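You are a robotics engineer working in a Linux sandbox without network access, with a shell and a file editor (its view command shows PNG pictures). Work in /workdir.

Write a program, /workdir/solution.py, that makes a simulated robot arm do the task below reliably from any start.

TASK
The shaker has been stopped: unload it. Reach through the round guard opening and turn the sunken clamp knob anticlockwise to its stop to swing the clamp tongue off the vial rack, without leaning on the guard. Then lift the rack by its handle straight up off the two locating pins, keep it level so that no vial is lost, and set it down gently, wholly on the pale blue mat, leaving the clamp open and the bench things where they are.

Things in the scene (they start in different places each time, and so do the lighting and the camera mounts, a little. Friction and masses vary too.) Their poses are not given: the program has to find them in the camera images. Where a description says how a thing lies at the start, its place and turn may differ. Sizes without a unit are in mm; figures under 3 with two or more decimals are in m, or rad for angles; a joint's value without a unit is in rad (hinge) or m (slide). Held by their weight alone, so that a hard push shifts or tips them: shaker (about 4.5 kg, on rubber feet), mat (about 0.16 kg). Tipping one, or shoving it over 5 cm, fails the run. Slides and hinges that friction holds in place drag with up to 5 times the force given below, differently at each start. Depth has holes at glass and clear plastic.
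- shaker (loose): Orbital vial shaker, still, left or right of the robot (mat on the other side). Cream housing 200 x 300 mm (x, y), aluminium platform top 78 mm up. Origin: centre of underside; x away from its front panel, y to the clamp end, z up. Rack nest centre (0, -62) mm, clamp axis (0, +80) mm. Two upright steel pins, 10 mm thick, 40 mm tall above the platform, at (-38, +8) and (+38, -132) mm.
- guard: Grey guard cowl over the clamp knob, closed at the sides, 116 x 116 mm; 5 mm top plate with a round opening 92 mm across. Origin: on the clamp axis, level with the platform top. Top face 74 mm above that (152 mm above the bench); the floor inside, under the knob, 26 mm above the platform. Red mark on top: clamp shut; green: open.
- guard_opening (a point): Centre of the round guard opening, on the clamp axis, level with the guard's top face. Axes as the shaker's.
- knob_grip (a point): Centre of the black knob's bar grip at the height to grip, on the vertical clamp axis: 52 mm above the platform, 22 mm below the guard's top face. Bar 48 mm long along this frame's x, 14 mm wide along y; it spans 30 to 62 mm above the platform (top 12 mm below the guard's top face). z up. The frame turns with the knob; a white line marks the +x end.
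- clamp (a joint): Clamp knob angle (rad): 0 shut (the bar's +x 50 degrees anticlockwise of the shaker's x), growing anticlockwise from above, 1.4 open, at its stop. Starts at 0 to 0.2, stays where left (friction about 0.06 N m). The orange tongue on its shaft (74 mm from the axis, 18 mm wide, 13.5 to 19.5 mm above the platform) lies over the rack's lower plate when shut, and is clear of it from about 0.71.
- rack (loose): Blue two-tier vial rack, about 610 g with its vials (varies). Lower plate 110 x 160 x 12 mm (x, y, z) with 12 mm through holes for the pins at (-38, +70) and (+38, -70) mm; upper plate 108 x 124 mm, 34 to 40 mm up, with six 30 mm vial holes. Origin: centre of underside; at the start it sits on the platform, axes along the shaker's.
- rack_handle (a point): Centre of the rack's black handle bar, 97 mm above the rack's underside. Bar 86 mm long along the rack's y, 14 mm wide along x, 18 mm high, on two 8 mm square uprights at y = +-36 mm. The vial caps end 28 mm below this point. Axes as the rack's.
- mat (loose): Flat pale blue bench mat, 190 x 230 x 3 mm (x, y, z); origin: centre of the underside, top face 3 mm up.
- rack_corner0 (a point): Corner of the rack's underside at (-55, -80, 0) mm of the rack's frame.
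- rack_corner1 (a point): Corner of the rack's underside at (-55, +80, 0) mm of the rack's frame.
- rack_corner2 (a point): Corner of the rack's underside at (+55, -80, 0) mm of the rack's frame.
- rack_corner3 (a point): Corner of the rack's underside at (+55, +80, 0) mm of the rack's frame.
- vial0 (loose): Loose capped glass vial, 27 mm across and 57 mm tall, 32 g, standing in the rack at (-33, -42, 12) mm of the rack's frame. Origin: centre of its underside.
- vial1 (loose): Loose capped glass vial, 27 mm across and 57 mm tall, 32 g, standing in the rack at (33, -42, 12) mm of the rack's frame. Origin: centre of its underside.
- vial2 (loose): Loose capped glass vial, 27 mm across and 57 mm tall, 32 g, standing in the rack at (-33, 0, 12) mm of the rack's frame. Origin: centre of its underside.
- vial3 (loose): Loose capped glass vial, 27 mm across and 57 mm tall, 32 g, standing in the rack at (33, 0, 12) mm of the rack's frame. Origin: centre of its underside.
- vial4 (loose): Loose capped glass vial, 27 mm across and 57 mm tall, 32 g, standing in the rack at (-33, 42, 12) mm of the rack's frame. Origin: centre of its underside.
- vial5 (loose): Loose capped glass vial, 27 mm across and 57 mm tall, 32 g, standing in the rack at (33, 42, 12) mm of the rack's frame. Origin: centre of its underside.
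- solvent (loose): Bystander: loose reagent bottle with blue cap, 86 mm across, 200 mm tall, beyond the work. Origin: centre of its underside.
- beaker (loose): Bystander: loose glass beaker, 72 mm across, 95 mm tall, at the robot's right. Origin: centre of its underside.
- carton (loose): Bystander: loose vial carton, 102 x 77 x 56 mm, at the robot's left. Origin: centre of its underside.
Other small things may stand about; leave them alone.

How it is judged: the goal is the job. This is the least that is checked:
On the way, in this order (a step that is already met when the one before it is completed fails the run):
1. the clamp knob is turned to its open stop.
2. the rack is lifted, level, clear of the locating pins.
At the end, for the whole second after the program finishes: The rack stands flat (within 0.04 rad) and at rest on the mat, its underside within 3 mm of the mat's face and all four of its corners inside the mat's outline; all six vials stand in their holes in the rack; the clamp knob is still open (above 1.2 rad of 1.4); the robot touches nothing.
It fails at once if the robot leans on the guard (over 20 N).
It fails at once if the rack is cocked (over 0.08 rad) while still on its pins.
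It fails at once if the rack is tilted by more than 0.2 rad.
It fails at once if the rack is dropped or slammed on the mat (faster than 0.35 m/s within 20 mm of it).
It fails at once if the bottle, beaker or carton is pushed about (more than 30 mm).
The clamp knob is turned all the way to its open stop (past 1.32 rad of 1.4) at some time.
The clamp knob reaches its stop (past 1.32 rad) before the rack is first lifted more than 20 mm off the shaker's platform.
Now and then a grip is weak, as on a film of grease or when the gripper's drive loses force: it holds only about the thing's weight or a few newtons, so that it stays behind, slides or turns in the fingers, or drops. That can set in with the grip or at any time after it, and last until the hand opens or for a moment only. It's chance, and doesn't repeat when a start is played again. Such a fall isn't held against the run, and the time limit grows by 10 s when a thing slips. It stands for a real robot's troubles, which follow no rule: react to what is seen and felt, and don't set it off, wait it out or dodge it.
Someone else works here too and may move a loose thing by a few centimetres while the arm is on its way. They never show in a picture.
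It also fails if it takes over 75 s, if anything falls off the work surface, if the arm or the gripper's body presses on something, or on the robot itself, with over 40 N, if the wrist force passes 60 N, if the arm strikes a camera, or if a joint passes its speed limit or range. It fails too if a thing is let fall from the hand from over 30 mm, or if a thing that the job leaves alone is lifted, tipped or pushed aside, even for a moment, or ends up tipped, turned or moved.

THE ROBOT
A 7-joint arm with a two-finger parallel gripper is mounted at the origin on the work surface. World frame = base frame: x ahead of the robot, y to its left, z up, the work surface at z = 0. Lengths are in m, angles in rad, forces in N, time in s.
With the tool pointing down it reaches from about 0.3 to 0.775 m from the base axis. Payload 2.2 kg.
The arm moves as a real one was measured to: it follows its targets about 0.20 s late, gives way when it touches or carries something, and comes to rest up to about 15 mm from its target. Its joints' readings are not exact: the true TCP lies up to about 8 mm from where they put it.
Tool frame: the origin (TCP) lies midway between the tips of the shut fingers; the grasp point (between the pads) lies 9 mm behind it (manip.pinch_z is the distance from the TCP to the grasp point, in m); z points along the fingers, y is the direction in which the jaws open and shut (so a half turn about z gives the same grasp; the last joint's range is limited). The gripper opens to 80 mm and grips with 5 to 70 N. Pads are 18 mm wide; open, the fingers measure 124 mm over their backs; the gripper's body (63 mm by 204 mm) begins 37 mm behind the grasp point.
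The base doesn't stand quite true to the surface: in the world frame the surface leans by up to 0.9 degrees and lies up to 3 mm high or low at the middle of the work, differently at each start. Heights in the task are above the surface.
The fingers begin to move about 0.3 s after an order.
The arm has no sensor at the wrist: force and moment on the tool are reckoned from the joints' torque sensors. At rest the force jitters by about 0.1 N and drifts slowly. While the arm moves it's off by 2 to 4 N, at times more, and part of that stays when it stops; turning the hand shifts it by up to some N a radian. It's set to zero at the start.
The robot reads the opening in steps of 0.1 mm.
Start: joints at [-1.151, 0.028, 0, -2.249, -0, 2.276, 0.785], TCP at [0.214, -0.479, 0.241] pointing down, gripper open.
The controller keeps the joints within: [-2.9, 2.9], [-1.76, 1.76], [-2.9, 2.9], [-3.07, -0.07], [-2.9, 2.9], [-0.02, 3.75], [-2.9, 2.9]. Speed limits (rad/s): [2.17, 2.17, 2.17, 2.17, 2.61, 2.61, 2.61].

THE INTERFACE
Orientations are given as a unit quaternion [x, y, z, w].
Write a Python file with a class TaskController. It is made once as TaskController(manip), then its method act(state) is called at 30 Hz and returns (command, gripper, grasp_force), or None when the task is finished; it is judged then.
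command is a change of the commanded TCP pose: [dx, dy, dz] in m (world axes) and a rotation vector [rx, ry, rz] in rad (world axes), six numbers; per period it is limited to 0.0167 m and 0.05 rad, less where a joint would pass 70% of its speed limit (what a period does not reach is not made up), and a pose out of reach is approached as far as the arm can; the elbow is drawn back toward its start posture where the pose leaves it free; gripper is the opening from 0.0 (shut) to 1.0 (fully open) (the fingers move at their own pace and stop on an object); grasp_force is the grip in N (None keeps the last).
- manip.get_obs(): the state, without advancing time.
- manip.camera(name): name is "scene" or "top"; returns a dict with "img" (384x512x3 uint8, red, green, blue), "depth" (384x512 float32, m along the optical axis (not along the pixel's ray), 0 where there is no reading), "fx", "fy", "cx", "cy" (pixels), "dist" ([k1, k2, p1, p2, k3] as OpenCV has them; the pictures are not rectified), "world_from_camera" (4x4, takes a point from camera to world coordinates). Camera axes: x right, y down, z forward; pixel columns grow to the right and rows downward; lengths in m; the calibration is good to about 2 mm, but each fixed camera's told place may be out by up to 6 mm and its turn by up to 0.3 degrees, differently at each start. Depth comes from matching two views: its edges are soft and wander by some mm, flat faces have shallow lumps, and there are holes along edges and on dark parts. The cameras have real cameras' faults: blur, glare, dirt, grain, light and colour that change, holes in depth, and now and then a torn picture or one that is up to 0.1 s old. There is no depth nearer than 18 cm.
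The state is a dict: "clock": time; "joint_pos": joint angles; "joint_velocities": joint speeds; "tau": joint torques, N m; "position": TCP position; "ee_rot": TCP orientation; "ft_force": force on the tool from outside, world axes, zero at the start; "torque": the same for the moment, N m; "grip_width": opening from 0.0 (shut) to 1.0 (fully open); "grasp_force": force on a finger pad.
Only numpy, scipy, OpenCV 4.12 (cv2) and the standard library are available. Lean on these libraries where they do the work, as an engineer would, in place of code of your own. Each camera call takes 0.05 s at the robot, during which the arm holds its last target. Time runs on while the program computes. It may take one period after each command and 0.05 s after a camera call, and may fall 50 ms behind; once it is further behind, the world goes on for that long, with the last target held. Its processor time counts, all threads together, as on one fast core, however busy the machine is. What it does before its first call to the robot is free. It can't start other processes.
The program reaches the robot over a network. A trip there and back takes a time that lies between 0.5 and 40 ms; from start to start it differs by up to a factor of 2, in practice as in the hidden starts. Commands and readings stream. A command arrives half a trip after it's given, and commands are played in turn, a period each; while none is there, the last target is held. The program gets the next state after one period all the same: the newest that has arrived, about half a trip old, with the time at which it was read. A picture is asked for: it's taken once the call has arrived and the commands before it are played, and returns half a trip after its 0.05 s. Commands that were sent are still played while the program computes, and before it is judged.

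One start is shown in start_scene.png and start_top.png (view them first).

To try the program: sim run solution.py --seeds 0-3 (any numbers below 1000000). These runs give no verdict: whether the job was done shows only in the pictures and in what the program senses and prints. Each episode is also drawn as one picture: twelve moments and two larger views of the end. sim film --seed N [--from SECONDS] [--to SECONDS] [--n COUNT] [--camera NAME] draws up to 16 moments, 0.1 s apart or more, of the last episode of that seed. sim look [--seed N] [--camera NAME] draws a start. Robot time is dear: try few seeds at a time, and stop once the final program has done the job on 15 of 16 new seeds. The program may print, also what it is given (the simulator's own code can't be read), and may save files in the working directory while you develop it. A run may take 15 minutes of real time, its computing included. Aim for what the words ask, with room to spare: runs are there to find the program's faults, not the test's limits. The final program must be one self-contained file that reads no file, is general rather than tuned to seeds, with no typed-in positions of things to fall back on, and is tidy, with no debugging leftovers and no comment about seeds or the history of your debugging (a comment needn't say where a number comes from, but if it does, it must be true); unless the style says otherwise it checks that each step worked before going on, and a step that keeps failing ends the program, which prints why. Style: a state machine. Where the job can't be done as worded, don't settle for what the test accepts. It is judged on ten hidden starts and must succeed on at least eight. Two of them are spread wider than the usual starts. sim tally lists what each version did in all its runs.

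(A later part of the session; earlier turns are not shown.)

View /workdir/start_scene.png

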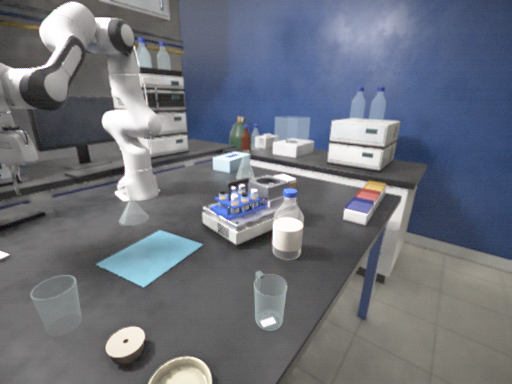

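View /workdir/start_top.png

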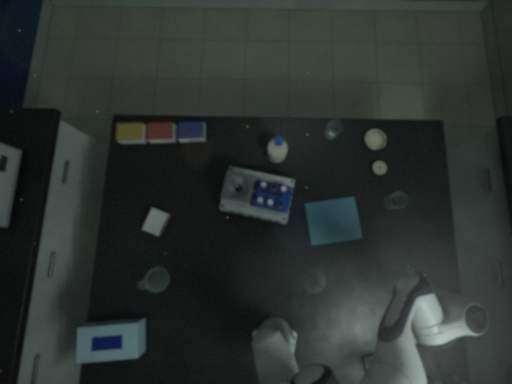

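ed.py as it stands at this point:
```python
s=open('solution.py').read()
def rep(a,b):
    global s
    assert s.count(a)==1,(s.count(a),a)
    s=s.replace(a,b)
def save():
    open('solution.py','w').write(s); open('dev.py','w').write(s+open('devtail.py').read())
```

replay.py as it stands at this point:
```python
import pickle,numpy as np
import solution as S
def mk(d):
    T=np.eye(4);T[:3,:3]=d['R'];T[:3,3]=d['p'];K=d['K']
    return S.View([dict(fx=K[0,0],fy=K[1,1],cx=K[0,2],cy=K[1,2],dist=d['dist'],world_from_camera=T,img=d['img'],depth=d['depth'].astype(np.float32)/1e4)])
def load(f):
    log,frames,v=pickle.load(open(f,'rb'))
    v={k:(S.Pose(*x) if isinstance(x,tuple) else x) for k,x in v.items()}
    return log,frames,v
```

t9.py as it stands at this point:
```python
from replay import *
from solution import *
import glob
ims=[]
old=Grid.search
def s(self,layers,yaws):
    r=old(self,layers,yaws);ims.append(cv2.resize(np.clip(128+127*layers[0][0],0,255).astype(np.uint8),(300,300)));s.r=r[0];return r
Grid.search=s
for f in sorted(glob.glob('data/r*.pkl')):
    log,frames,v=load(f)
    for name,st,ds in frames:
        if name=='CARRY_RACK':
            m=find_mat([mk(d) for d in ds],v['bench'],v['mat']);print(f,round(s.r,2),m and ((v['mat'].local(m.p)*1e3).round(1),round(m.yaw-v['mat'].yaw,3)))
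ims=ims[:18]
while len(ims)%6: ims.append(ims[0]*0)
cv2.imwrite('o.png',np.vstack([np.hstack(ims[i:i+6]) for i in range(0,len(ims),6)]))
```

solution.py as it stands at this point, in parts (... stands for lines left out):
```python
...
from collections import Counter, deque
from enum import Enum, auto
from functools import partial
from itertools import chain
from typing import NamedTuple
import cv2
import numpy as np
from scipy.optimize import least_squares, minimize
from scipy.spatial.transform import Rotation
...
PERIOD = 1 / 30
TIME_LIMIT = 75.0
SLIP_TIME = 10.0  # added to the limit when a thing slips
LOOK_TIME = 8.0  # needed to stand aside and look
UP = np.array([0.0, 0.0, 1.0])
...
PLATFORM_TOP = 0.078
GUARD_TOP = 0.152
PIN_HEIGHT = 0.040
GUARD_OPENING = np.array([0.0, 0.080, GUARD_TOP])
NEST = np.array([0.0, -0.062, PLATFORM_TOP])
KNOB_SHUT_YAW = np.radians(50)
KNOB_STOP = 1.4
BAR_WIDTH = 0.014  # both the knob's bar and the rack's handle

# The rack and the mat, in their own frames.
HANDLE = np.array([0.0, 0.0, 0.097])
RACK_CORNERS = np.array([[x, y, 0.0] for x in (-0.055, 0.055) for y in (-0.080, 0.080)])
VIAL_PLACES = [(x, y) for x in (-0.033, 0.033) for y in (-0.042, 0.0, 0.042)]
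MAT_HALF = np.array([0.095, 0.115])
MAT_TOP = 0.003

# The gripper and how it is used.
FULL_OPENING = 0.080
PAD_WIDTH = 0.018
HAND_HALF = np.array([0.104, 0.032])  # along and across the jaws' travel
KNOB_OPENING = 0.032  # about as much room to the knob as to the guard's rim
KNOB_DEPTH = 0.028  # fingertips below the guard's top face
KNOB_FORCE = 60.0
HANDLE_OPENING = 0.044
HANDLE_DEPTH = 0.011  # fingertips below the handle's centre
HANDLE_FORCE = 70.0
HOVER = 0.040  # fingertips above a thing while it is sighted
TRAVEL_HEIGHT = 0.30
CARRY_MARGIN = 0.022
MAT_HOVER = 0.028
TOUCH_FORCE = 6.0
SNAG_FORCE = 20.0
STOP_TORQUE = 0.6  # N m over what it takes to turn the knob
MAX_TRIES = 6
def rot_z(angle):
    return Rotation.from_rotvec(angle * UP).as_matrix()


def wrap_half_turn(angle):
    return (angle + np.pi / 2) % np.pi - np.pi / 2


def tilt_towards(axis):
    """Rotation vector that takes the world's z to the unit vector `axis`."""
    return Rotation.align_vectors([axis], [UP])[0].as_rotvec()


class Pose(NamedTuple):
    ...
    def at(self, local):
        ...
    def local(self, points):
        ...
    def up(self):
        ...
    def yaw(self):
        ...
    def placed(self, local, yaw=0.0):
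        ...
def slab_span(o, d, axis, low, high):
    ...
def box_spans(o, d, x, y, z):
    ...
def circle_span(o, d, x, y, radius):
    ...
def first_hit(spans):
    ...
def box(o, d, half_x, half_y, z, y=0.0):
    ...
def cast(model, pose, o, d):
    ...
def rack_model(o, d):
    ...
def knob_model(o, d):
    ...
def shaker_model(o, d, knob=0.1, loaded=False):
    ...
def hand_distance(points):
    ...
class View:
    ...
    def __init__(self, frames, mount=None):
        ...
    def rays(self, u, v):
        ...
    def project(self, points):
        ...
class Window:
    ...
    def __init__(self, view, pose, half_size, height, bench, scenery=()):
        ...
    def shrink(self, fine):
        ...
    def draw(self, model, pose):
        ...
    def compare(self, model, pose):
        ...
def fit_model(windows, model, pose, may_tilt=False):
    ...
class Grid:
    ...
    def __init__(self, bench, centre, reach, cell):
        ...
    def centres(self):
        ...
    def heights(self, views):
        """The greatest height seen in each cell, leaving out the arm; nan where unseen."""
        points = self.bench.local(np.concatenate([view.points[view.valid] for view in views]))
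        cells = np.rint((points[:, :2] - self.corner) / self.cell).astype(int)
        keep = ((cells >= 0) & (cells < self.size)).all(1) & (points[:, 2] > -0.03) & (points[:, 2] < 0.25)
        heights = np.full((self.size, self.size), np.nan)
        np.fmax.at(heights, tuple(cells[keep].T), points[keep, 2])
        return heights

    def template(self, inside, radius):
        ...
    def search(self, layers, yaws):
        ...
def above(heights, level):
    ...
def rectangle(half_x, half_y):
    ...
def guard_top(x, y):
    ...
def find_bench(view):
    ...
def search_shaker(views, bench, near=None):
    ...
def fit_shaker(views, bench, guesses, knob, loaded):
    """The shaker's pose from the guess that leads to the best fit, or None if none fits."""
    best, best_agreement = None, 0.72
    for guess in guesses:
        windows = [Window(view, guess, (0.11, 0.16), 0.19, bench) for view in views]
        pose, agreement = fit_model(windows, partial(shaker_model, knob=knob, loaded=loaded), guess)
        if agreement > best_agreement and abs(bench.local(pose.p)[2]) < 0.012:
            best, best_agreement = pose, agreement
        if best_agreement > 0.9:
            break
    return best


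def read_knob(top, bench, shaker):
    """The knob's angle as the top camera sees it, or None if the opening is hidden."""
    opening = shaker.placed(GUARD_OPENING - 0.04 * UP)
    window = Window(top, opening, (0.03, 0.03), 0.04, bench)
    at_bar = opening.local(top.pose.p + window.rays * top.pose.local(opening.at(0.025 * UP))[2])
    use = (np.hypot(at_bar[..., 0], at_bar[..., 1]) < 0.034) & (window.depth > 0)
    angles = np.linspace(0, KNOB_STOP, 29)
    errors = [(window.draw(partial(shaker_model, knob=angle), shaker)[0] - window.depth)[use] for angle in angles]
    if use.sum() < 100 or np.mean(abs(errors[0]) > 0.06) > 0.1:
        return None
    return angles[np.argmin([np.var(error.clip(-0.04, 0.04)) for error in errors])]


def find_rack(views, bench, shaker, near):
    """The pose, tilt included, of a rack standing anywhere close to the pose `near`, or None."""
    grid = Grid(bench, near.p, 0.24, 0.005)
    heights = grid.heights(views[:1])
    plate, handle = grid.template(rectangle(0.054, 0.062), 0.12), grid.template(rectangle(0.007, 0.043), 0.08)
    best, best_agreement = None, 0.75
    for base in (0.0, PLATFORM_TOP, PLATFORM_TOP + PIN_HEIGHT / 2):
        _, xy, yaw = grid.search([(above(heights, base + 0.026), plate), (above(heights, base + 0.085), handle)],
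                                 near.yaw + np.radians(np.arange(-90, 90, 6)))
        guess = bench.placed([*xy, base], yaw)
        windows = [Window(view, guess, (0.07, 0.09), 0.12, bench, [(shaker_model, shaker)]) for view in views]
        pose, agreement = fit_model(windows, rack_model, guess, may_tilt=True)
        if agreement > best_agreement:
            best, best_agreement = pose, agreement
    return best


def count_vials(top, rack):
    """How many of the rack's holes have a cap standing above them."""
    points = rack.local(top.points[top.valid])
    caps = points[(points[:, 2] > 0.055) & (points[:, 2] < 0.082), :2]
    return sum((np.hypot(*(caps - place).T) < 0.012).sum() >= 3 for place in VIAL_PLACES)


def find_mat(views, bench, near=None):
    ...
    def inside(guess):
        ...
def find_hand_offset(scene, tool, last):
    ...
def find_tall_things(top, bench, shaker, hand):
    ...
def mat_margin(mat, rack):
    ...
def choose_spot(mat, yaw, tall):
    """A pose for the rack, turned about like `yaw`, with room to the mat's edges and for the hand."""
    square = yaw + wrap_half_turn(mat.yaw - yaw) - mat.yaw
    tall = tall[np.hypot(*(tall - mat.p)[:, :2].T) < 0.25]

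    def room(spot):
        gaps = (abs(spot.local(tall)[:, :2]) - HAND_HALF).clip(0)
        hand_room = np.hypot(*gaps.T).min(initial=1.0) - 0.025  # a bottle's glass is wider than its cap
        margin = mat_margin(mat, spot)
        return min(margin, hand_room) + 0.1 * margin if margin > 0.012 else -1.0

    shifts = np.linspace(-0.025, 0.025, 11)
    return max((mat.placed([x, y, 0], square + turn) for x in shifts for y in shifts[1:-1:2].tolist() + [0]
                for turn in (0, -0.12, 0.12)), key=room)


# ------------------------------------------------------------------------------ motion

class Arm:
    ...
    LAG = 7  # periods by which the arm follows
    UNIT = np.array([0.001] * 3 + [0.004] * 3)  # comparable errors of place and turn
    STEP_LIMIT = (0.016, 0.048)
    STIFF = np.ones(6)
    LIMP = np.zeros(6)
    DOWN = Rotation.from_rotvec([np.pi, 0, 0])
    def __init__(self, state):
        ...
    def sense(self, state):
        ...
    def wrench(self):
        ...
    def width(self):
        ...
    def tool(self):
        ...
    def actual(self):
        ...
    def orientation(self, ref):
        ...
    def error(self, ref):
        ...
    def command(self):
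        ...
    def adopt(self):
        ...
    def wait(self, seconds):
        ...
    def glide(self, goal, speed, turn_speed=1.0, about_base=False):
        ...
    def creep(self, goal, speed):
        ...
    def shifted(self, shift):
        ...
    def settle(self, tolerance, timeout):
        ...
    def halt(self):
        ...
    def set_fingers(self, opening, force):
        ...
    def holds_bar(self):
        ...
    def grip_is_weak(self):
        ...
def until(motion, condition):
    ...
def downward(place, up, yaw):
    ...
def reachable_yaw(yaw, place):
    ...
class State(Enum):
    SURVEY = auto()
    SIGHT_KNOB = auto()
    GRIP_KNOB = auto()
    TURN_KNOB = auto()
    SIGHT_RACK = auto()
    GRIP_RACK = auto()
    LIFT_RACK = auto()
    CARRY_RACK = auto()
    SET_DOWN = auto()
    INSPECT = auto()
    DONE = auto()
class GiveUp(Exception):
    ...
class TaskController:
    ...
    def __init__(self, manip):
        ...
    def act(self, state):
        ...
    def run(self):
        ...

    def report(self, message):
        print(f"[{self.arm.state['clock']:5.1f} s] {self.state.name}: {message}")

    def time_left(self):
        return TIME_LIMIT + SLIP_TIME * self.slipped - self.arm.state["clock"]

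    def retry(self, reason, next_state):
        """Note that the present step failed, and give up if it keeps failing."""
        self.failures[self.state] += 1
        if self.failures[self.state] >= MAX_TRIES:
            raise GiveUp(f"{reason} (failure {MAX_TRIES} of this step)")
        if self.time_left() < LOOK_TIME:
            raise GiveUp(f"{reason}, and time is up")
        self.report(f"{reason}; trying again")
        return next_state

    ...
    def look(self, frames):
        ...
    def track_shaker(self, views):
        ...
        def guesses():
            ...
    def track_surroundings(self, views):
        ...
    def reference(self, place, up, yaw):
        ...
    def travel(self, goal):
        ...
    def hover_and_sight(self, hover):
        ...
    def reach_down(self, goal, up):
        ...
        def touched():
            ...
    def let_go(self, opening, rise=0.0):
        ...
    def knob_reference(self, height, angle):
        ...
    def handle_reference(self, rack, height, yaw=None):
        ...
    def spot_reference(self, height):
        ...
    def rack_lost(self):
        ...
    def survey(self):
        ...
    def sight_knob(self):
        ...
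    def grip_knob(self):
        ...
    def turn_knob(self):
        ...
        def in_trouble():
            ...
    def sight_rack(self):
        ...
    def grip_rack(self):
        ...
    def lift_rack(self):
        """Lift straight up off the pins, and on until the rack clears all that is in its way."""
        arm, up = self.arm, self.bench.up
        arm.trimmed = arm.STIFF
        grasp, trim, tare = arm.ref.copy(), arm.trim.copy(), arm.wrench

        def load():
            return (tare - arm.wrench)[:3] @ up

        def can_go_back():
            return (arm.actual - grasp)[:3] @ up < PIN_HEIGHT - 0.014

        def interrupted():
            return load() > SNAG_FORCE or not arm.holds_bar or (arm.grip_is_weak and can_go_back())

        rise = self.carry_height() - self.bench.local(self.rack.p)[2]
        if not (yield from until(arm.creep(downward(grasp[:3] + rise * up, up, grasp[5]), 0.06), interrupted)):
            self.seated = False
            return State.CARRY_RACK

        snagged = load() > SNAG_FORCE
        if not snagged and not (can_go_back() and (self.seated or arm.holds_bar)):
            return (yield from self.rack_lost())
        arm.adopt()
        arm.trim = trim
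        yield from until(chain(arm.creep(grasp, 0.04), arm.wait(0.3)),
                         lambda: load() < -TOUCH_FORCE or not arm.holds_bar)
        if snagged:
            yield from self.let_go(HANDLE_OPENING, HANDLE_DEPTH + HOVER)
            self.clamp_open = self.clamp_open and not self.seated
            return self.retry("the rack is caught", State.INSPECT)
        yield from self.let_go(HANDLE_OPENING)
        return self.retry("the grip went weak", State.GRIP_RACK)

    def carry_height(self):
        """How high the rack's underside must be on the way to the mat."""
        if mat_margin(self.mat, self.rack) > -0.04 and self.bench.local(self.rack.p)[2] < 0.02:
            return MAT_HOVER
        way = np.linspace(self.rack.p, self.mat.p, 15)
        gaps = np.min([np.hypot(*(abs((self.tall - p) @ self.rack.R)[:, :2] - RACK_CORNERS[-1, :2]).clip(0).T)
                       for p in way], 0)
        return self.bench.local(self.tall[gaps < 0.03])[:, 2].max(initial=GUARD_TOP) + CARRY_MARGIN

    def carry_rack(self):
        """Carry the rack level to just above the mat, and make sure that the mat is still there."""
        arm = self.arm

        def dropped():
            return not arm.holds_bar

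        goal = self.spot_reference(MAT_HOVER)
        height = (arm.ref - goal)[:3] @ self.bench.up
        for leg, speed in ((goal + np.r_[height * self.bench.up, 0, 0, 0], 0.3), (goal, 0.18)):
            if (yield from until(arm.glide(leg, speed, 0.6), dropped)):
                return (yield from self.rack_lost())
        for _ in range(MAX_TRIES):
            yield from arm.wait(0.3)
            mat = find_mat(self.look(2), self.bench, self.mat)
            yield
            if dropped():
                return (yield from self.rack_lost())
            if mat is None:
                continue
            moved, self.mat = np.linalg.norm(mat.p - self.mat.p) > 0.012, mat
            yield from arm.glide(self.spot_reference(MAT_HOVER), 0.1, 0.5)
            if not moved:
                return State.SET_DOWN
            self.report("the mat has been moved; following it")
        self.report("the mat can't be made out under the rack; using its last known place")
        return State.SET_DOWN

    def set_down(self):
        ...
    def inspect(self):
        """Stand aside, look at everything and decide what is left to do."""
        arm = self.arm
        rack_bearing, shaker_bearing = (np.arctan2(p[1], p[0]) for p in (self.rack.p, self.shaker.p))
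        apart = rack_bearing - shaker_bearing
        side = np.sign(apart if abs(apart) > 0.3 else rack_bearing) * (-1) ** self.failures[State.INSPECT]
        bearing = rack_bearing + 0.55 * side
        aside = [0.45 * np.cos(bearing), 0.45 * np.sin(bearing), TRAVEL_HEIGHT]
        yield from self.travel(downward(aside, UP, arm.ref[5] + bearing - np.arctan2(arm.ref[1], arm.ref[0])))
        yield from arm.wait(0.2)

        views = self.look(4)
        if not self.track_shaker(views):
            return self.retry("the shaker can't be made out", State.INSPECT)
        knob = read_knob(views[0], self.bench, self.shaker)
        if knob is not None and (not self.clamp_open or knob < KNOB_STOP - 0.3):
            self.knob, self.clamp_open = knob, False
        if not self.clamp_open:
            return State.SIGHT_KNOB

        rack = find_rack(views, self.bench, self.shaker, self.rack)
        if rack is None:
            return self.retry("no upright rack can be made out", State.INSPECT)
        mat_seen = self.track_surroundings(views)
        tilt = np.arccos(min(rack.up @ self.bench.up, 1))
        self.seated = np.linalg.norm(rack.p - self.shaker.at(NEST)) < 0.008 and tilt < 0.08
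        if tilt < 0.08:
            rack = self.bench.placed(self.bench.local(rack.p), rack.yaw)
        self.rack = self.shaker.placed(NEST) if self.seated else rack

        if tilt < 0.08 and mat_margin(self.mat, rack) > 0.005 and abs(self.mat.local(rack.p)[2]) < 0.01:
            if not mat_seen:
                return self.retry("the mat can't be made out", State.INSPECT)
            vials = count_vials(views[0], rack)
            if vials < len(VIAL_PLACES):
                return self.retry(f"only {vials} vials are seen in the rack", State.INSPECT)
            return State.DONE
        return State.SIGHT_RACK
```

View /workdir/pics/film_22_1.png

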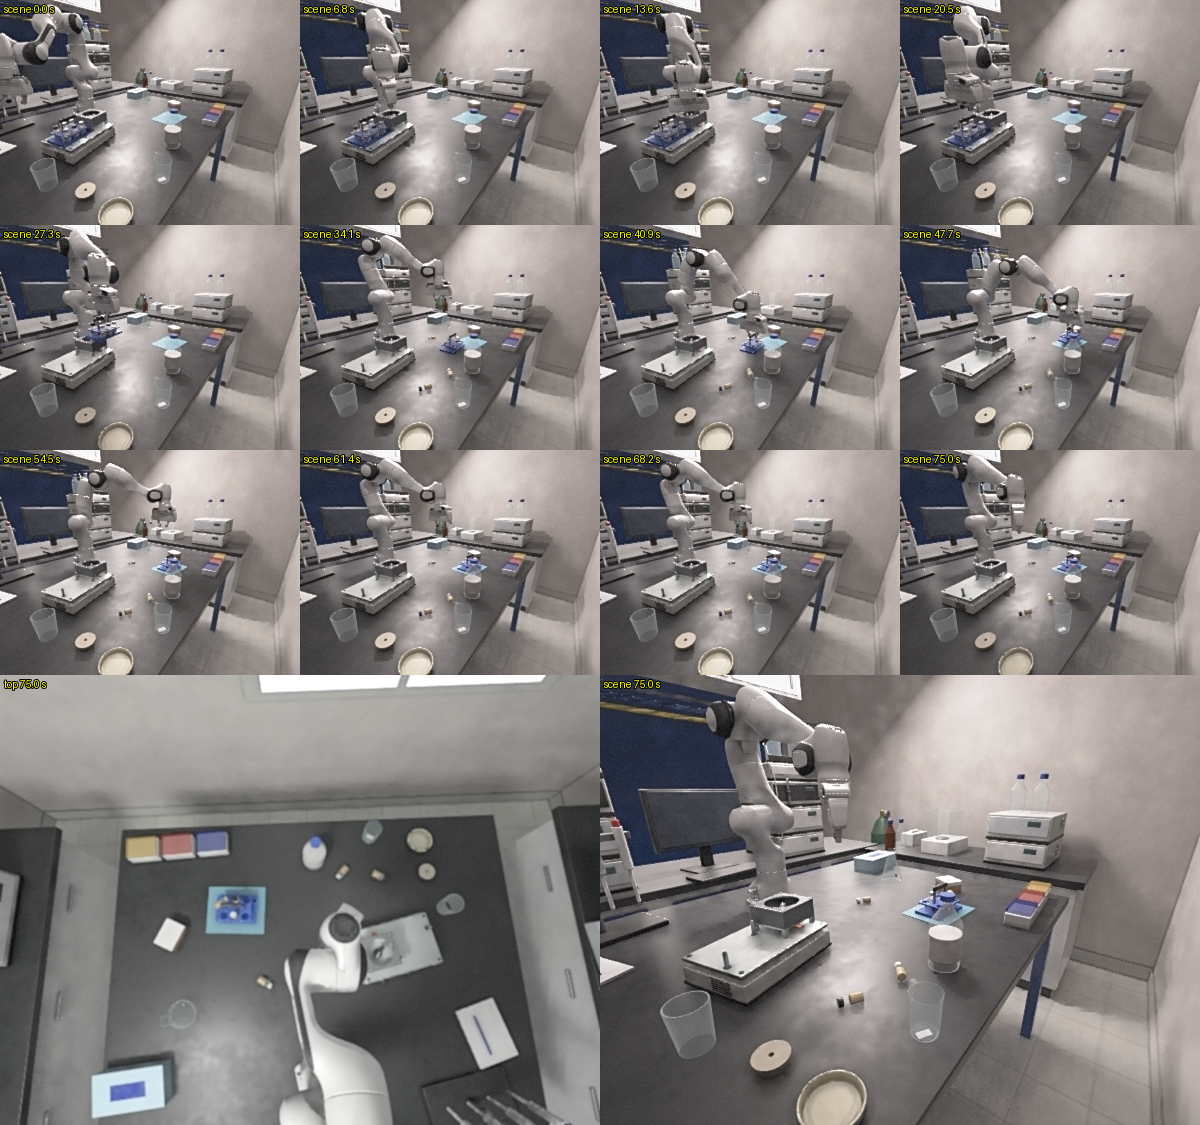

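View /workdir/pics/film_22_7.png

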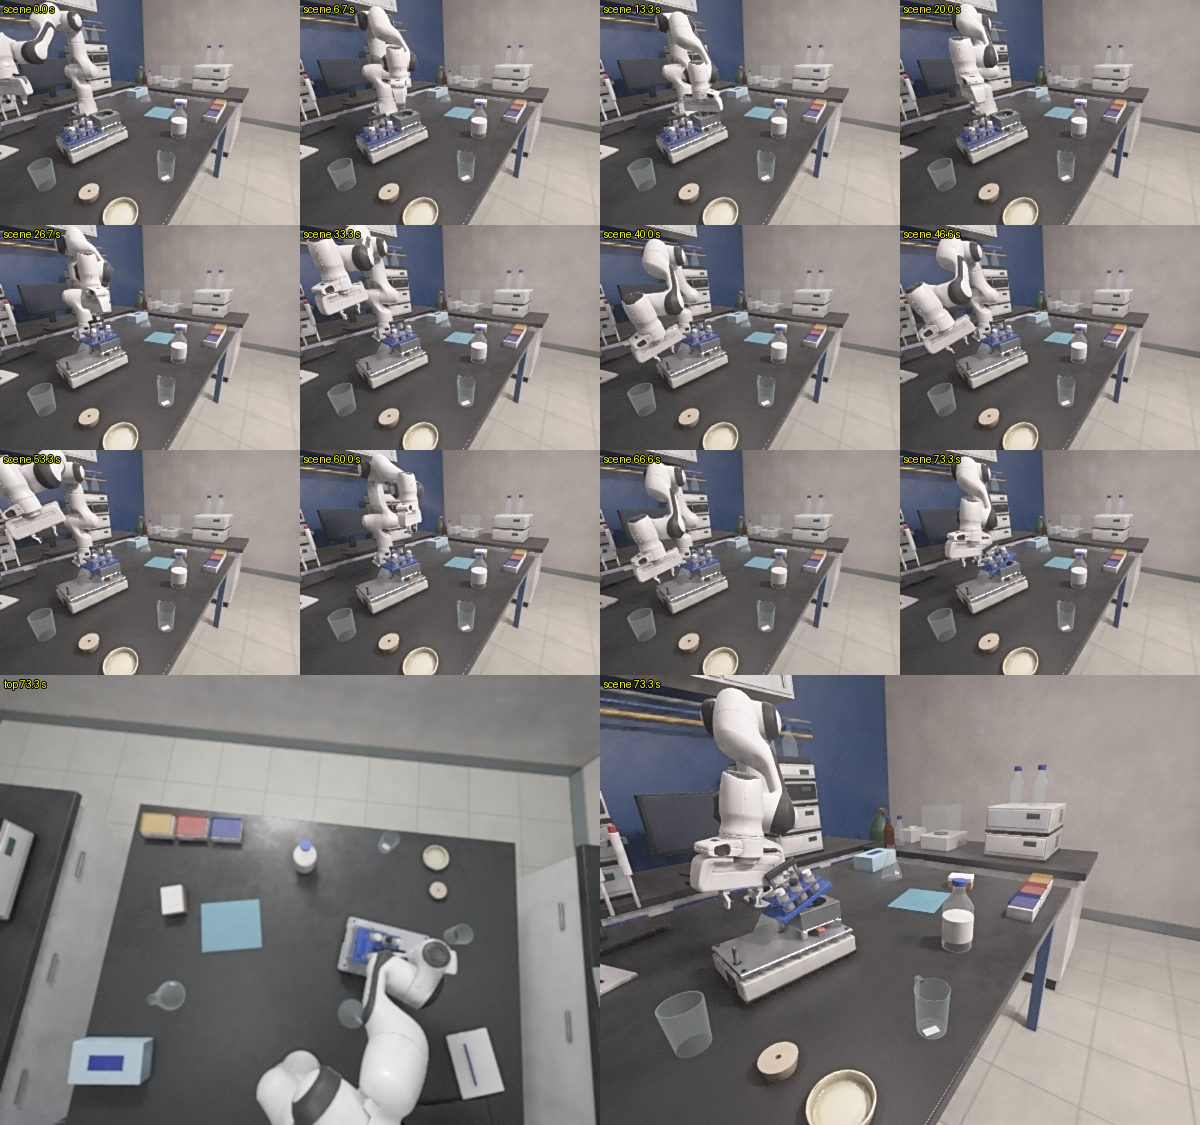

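```bash
cd /workdir; python3 - <<'E'
from ed import *
rep("(points[:, 2] < 0.25)","(points[:, 2] < 0.28)")
a=s.index('    for base in (0.0, PLATFORM_TOP,');b=s.index('def count_vials')
rep(s[a:b],'''    for base in (0.0, PLATFORM_TOP, PLATFORM_TOP + PIN_HEIGHT, GUARD_TOP):
        layers = [(above(heights, base + 0.026), plate), (above(heights, base + 0.085), handle)]
        score, xy, yaw = grid.search(layers, near.yaw + np.radians(np.arange(-90, 90, 6)))
        if score < 0.4:
            continue
        guess = bench.placed([*xy, base], yaw)
        windows = [Window(view, guess, (0.07, 0.09), 0.12, bench, [(shaker_model, shaker)]) for view in views]
        pose, agreement = fit_model(windows, rack_model, guess, may_tilt=True)
        stayed = np.linalg.norm(pose.at(HANDLE) - guess.at(HANDLE)) < 0.025
        if agreement > best_agreement and stayed and pose.up @ bench.up > np.cos(0.3):
            best, best_agreement = pose, agreement
    return best


''')
rep('''    best, best_agreement = None, 0.75''','''    best, best_agreement = None, 0.7''')
rep('''of a rack standing anywhere close''','''of a rack standing about upright close''')
rep("np.mean(abs(errors[0]) > 0.06) > 0.1","np.mean(abs(errors[0]) > 0.045) > 0.05")
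a=s.index('        way = np.linspace(self.rack.p');b=s.index('    def carry_rack')
rep(s[a:b],'''        guard = [GUARD_OPENING + [x, y, 0] for x in np.linspace(-0.058, 0.058, 5) for y in (-0.058, 0.058)]
        points = np.vstack([self.tall, self.shaker.at(guard)])
        gaps = np.array([distance_outside((points - place) @ self.rack.R, RACK_HALF)
                         for place in np.linspace(self.rack.p, self.mat.p, 20)])
        in_the_way = gaps[1:].min(0) < np.minimum(gaps[0] + 0.003, 0.03)
        return self.bench.local(points[in_the_way])[:, 2].max(initial=PLATFORM_TOP + PIN_HEIGHT) + CARRY_MARGIN

''')
rep('''RACK_CORNERS = np.array([[x, y, 0.0] for x in (-0.055, 0.055) for y in (-0.080, 0.080)])''','''RACK_HALF = np.array([0.055, 0.080])
RACK_CORNERS = np.array([[x * RACK_HALF[0], y * RACK_HALF[1], 0.0] for x in (-1, 1) for y in (-1, 1)])''')
rep('''def tilt_towards(axis):''','''def distance_outside(points, half_size):
    """How far points lie outside a rectangle about the origin, seen from above."""
    return np.hypot(*(abs(points[:, :2]) - half_size).clip(0).T)


def tilt_towards(axis):''')
rep('''        gaps = (abs(spot.local(tall)[:, :2]) - HAND_HALF).clip(0)
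        hand_room = np.hypot(*gaps.T).min(initial=1.0) - 0.025  # a bottle's glass is wider than its cap
''','''        # The bottle's glass, which gives no depth, is wider than its cap.
        hand_room = distance_outside(spot.local(tall), HAND_HALF).min(initial=1.0) - 0.025
''')
rep('''    shifts = np.linspace(-0.025, 0.025, 11)
    return max((mat.placed([x, y, 0], square + turn) for x in shifts for y in shifts[1:-1:2].tolist() + [0]
                for turn in (0, -0.12, 0.12)), key=room)''','''    return max((mat.placed([x, y, 0], square + turn) for x in np.linspace(-0.025, 0.025, 11)
                for y in np.linspace(-0.02, 0.02, 5) for turn in (0, -0.12, 0.12)), key=room)''')
rep("0, 0, 0], 0.3), (goal, 0.18)):","0, 0, 0], 0.45), (goal, 0.22)):")
rep("arm.glide(leg, speed, 0.6)","arm.glide(leg, speed)")
rep("        rise = self.carry_height() - self.bench.local(self.rack.p)[2]\n","        rise = max(self.carry_height() - self.bench.local(self.rack.p)[2], CARRY_MARGIN)\n")
rep('''            if vials < len(VIAL_PLACES):
                return self.retry(f"only {vials} vials are seen in the rack", State.INSPECT)
''','''            if vials < len(VIAL_PLACES):
                return self.retry(f"only {vials} vials are seen in the rack", State.INSPECT, tries=2)
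''')
rep("def retry(self, reason, next_state):","def retry(self, reason, next_state, tries=MAX_TRIES):")
rep('''        if self.failures[self.state] >= MAX_TRIES:
            raise GiveUp(f"{reason} (failure {MAX_TRIES} of this step)")''','''        if self.failures[self.state] >= tries:
            raise GiveUp(f"{reason} (failure {self.failures[self.state]} of this step)")''')
save()
E
cat > t10.py <<'E'
from replay import *
from solution import *
import solution,glob,time
np.set_printoptions(precision=3,suppress=True,linewidth=200)
L=[]
old=Grid.search
def s(self,layers,yaws):
    r=old(self,layers,yaws);L.append(round(float(r[0]),2));return r
Grid.search=s
fm=solution.fit_model
def f2(*a,**k):
    r=fm(*a,**k);L.append('a%.2f'%r[1]);return r
solution.fit_model=f2
for f in sorted(glob.glob('data/r*.pkl')):
    log,frames,v=load(f);n=0
    for name,st,ds in frames:
        if name=='INSPECT' and n<3:
            n+=1
            l=[x for x in log if x[0]['clock']<st['clock'] and x[1]!='INSPECT'][-1];near=v['bench'].placed(l[4][:3]*[1,1,0],l[4][5]-np.pi/2)
            V=[mk(d) for d in ds];L.clear();t=time.process_time()
            r=find_rack(V,v['bench'],v['shaker'],near)
            print(f,'%.0f'%st['clock'],L,r and (v['shaker'].local(r.p),round(float(np.arccos(r.up@v['bench'].up)),3),int(count_vials(V[0],r))),read_knob(V[0],v['bench'],v['shaker']),'%.2f'%(time.process_time()-t))
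E
OMP_NUM_THREADS=1 python3 t10.py
```

```text
data/r423_-299.pkl 33 [0.64, 'a0.79', 0.31, 0.3, 0.3] (array([0.23 , 0.407, 0.001]), 0.031, 2) 1.3499999999999999 0.27
data/r423_-299.pkl 56 [0.6, 'a0.79', 0.3, 0.28, 0.28] (array([0.31 , 0.548, 0.002]), 0.007, 3) 1.3499999999999999 0.26
data/r423_-299.pkl 59 [0.6, 'a0.79', 0.3, 0.28, 0.28] (array([0.31 , 0.548, 0.003]), 0.02, 3) 1.2999999999999998 0.27
data/r428_-291.pkl 46 [0.74, 'a0.93', 0.28, 0.28, 0.28] (array([0.231, 0.439, 0.002]), 0.023, 6) 1.2999999999999998 0.26
data/r453_-258.pkl 38 [0.71, 'a0.94', 0.31, 0.29, 0.29] (array([-0.03 ,  0.582,  0.001]), 0.036, 6) 1.4 0.26
data/r496_199.pkl 31 [0.67, 'a0.77', 0.31, 0.3, 0.3] (array([ 0.109, -0.262,  0.002]), 0.018, 2) 1.4 0.27
data/r496_199.pkl 57 [0.69, 'a0.77', 0.3, 0.29, 0.29] (array([ 0.121, -0.342,  0.003]), 0.004, 2) 1.4 0.28
data/r496_199.pkl 60 [0.68, 'a0.78', 0.31, 0.3, 0.3] (array([ 0.122, -0.342,  0.003]), 0.01, 2) None 0.27
data/r500_141.pkl 37 [0.75, 'a0.94', 0.28, 0.28, 0.28] (array([-0.014, -0.412,  0.003]), 0.024, 6) 1.4 0.28
data/r519_-212.pkl 31 [0.42, 'a0.94', 0.63, 'a0.94', 0.4, 'a0.26', 0.32] (array([-0.001, -0.062,  0.077]), 0.014, 6) 1.4 0.45
data/r519_-212.pkl 55 [0.69, 'a0.91', 0.48, 'a0.58', 0.35, 0.31] (array([0.028, 0.33 , 0.003]), 0.034, 6) 1.4 0.35
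data/r530_209.pkl 40 [0.69, 'a0.95', 0.29, 0.28, 0.28] (array([-0.09 , -0.486,  0.002]), 0.012, 6) 1.3499999999999999 0.27
data/r598_116.pkl 30 [0.44, 'a0.77', 0.73, 'a0.94', 0.43, 'a0.47', 0.35] (array([ 0.001, -0.061,  0.078]), 0.012, 6) 1.2999999999999998 0.43
data/r598_116.pkl 54 [0.71, 'a0.94', 0.29, 0.28, 0.28] (array([ 0.018, -0.37 ,  0.003]), 0.011, 6) 1.25 0.29
data/r616_202.pkl 37 [0.77, 'a0.94', 0.29, 0.28, 0.28] (array([-0.086, -0.345,  0.002]), 0.028, 6) 1.4 0.27
data/r627_142.pkl 31 [0.43, 'a0.88', 0.69, 'a0.94', 0.4, 0.34] (array([ 0.   , -0.061,  0.077]), 0.007, 6) 1.4 0.35
data/r627_142.pkl 47 [0.42, 'a0.86', 0.7, 'a0.94', 0.41, 'a0.45', 0.37] (array([-0.001, -0.061,  0.077]), 0.004, 6) 1.4 0.46
data/r627_142.pkl 71 [0.69, 'a0.96', 0.29, 0.28, 0.28] (array([-0.046, -0.406,  0.002]), 0.019, 6) 1.3499999999999999 0.31
```

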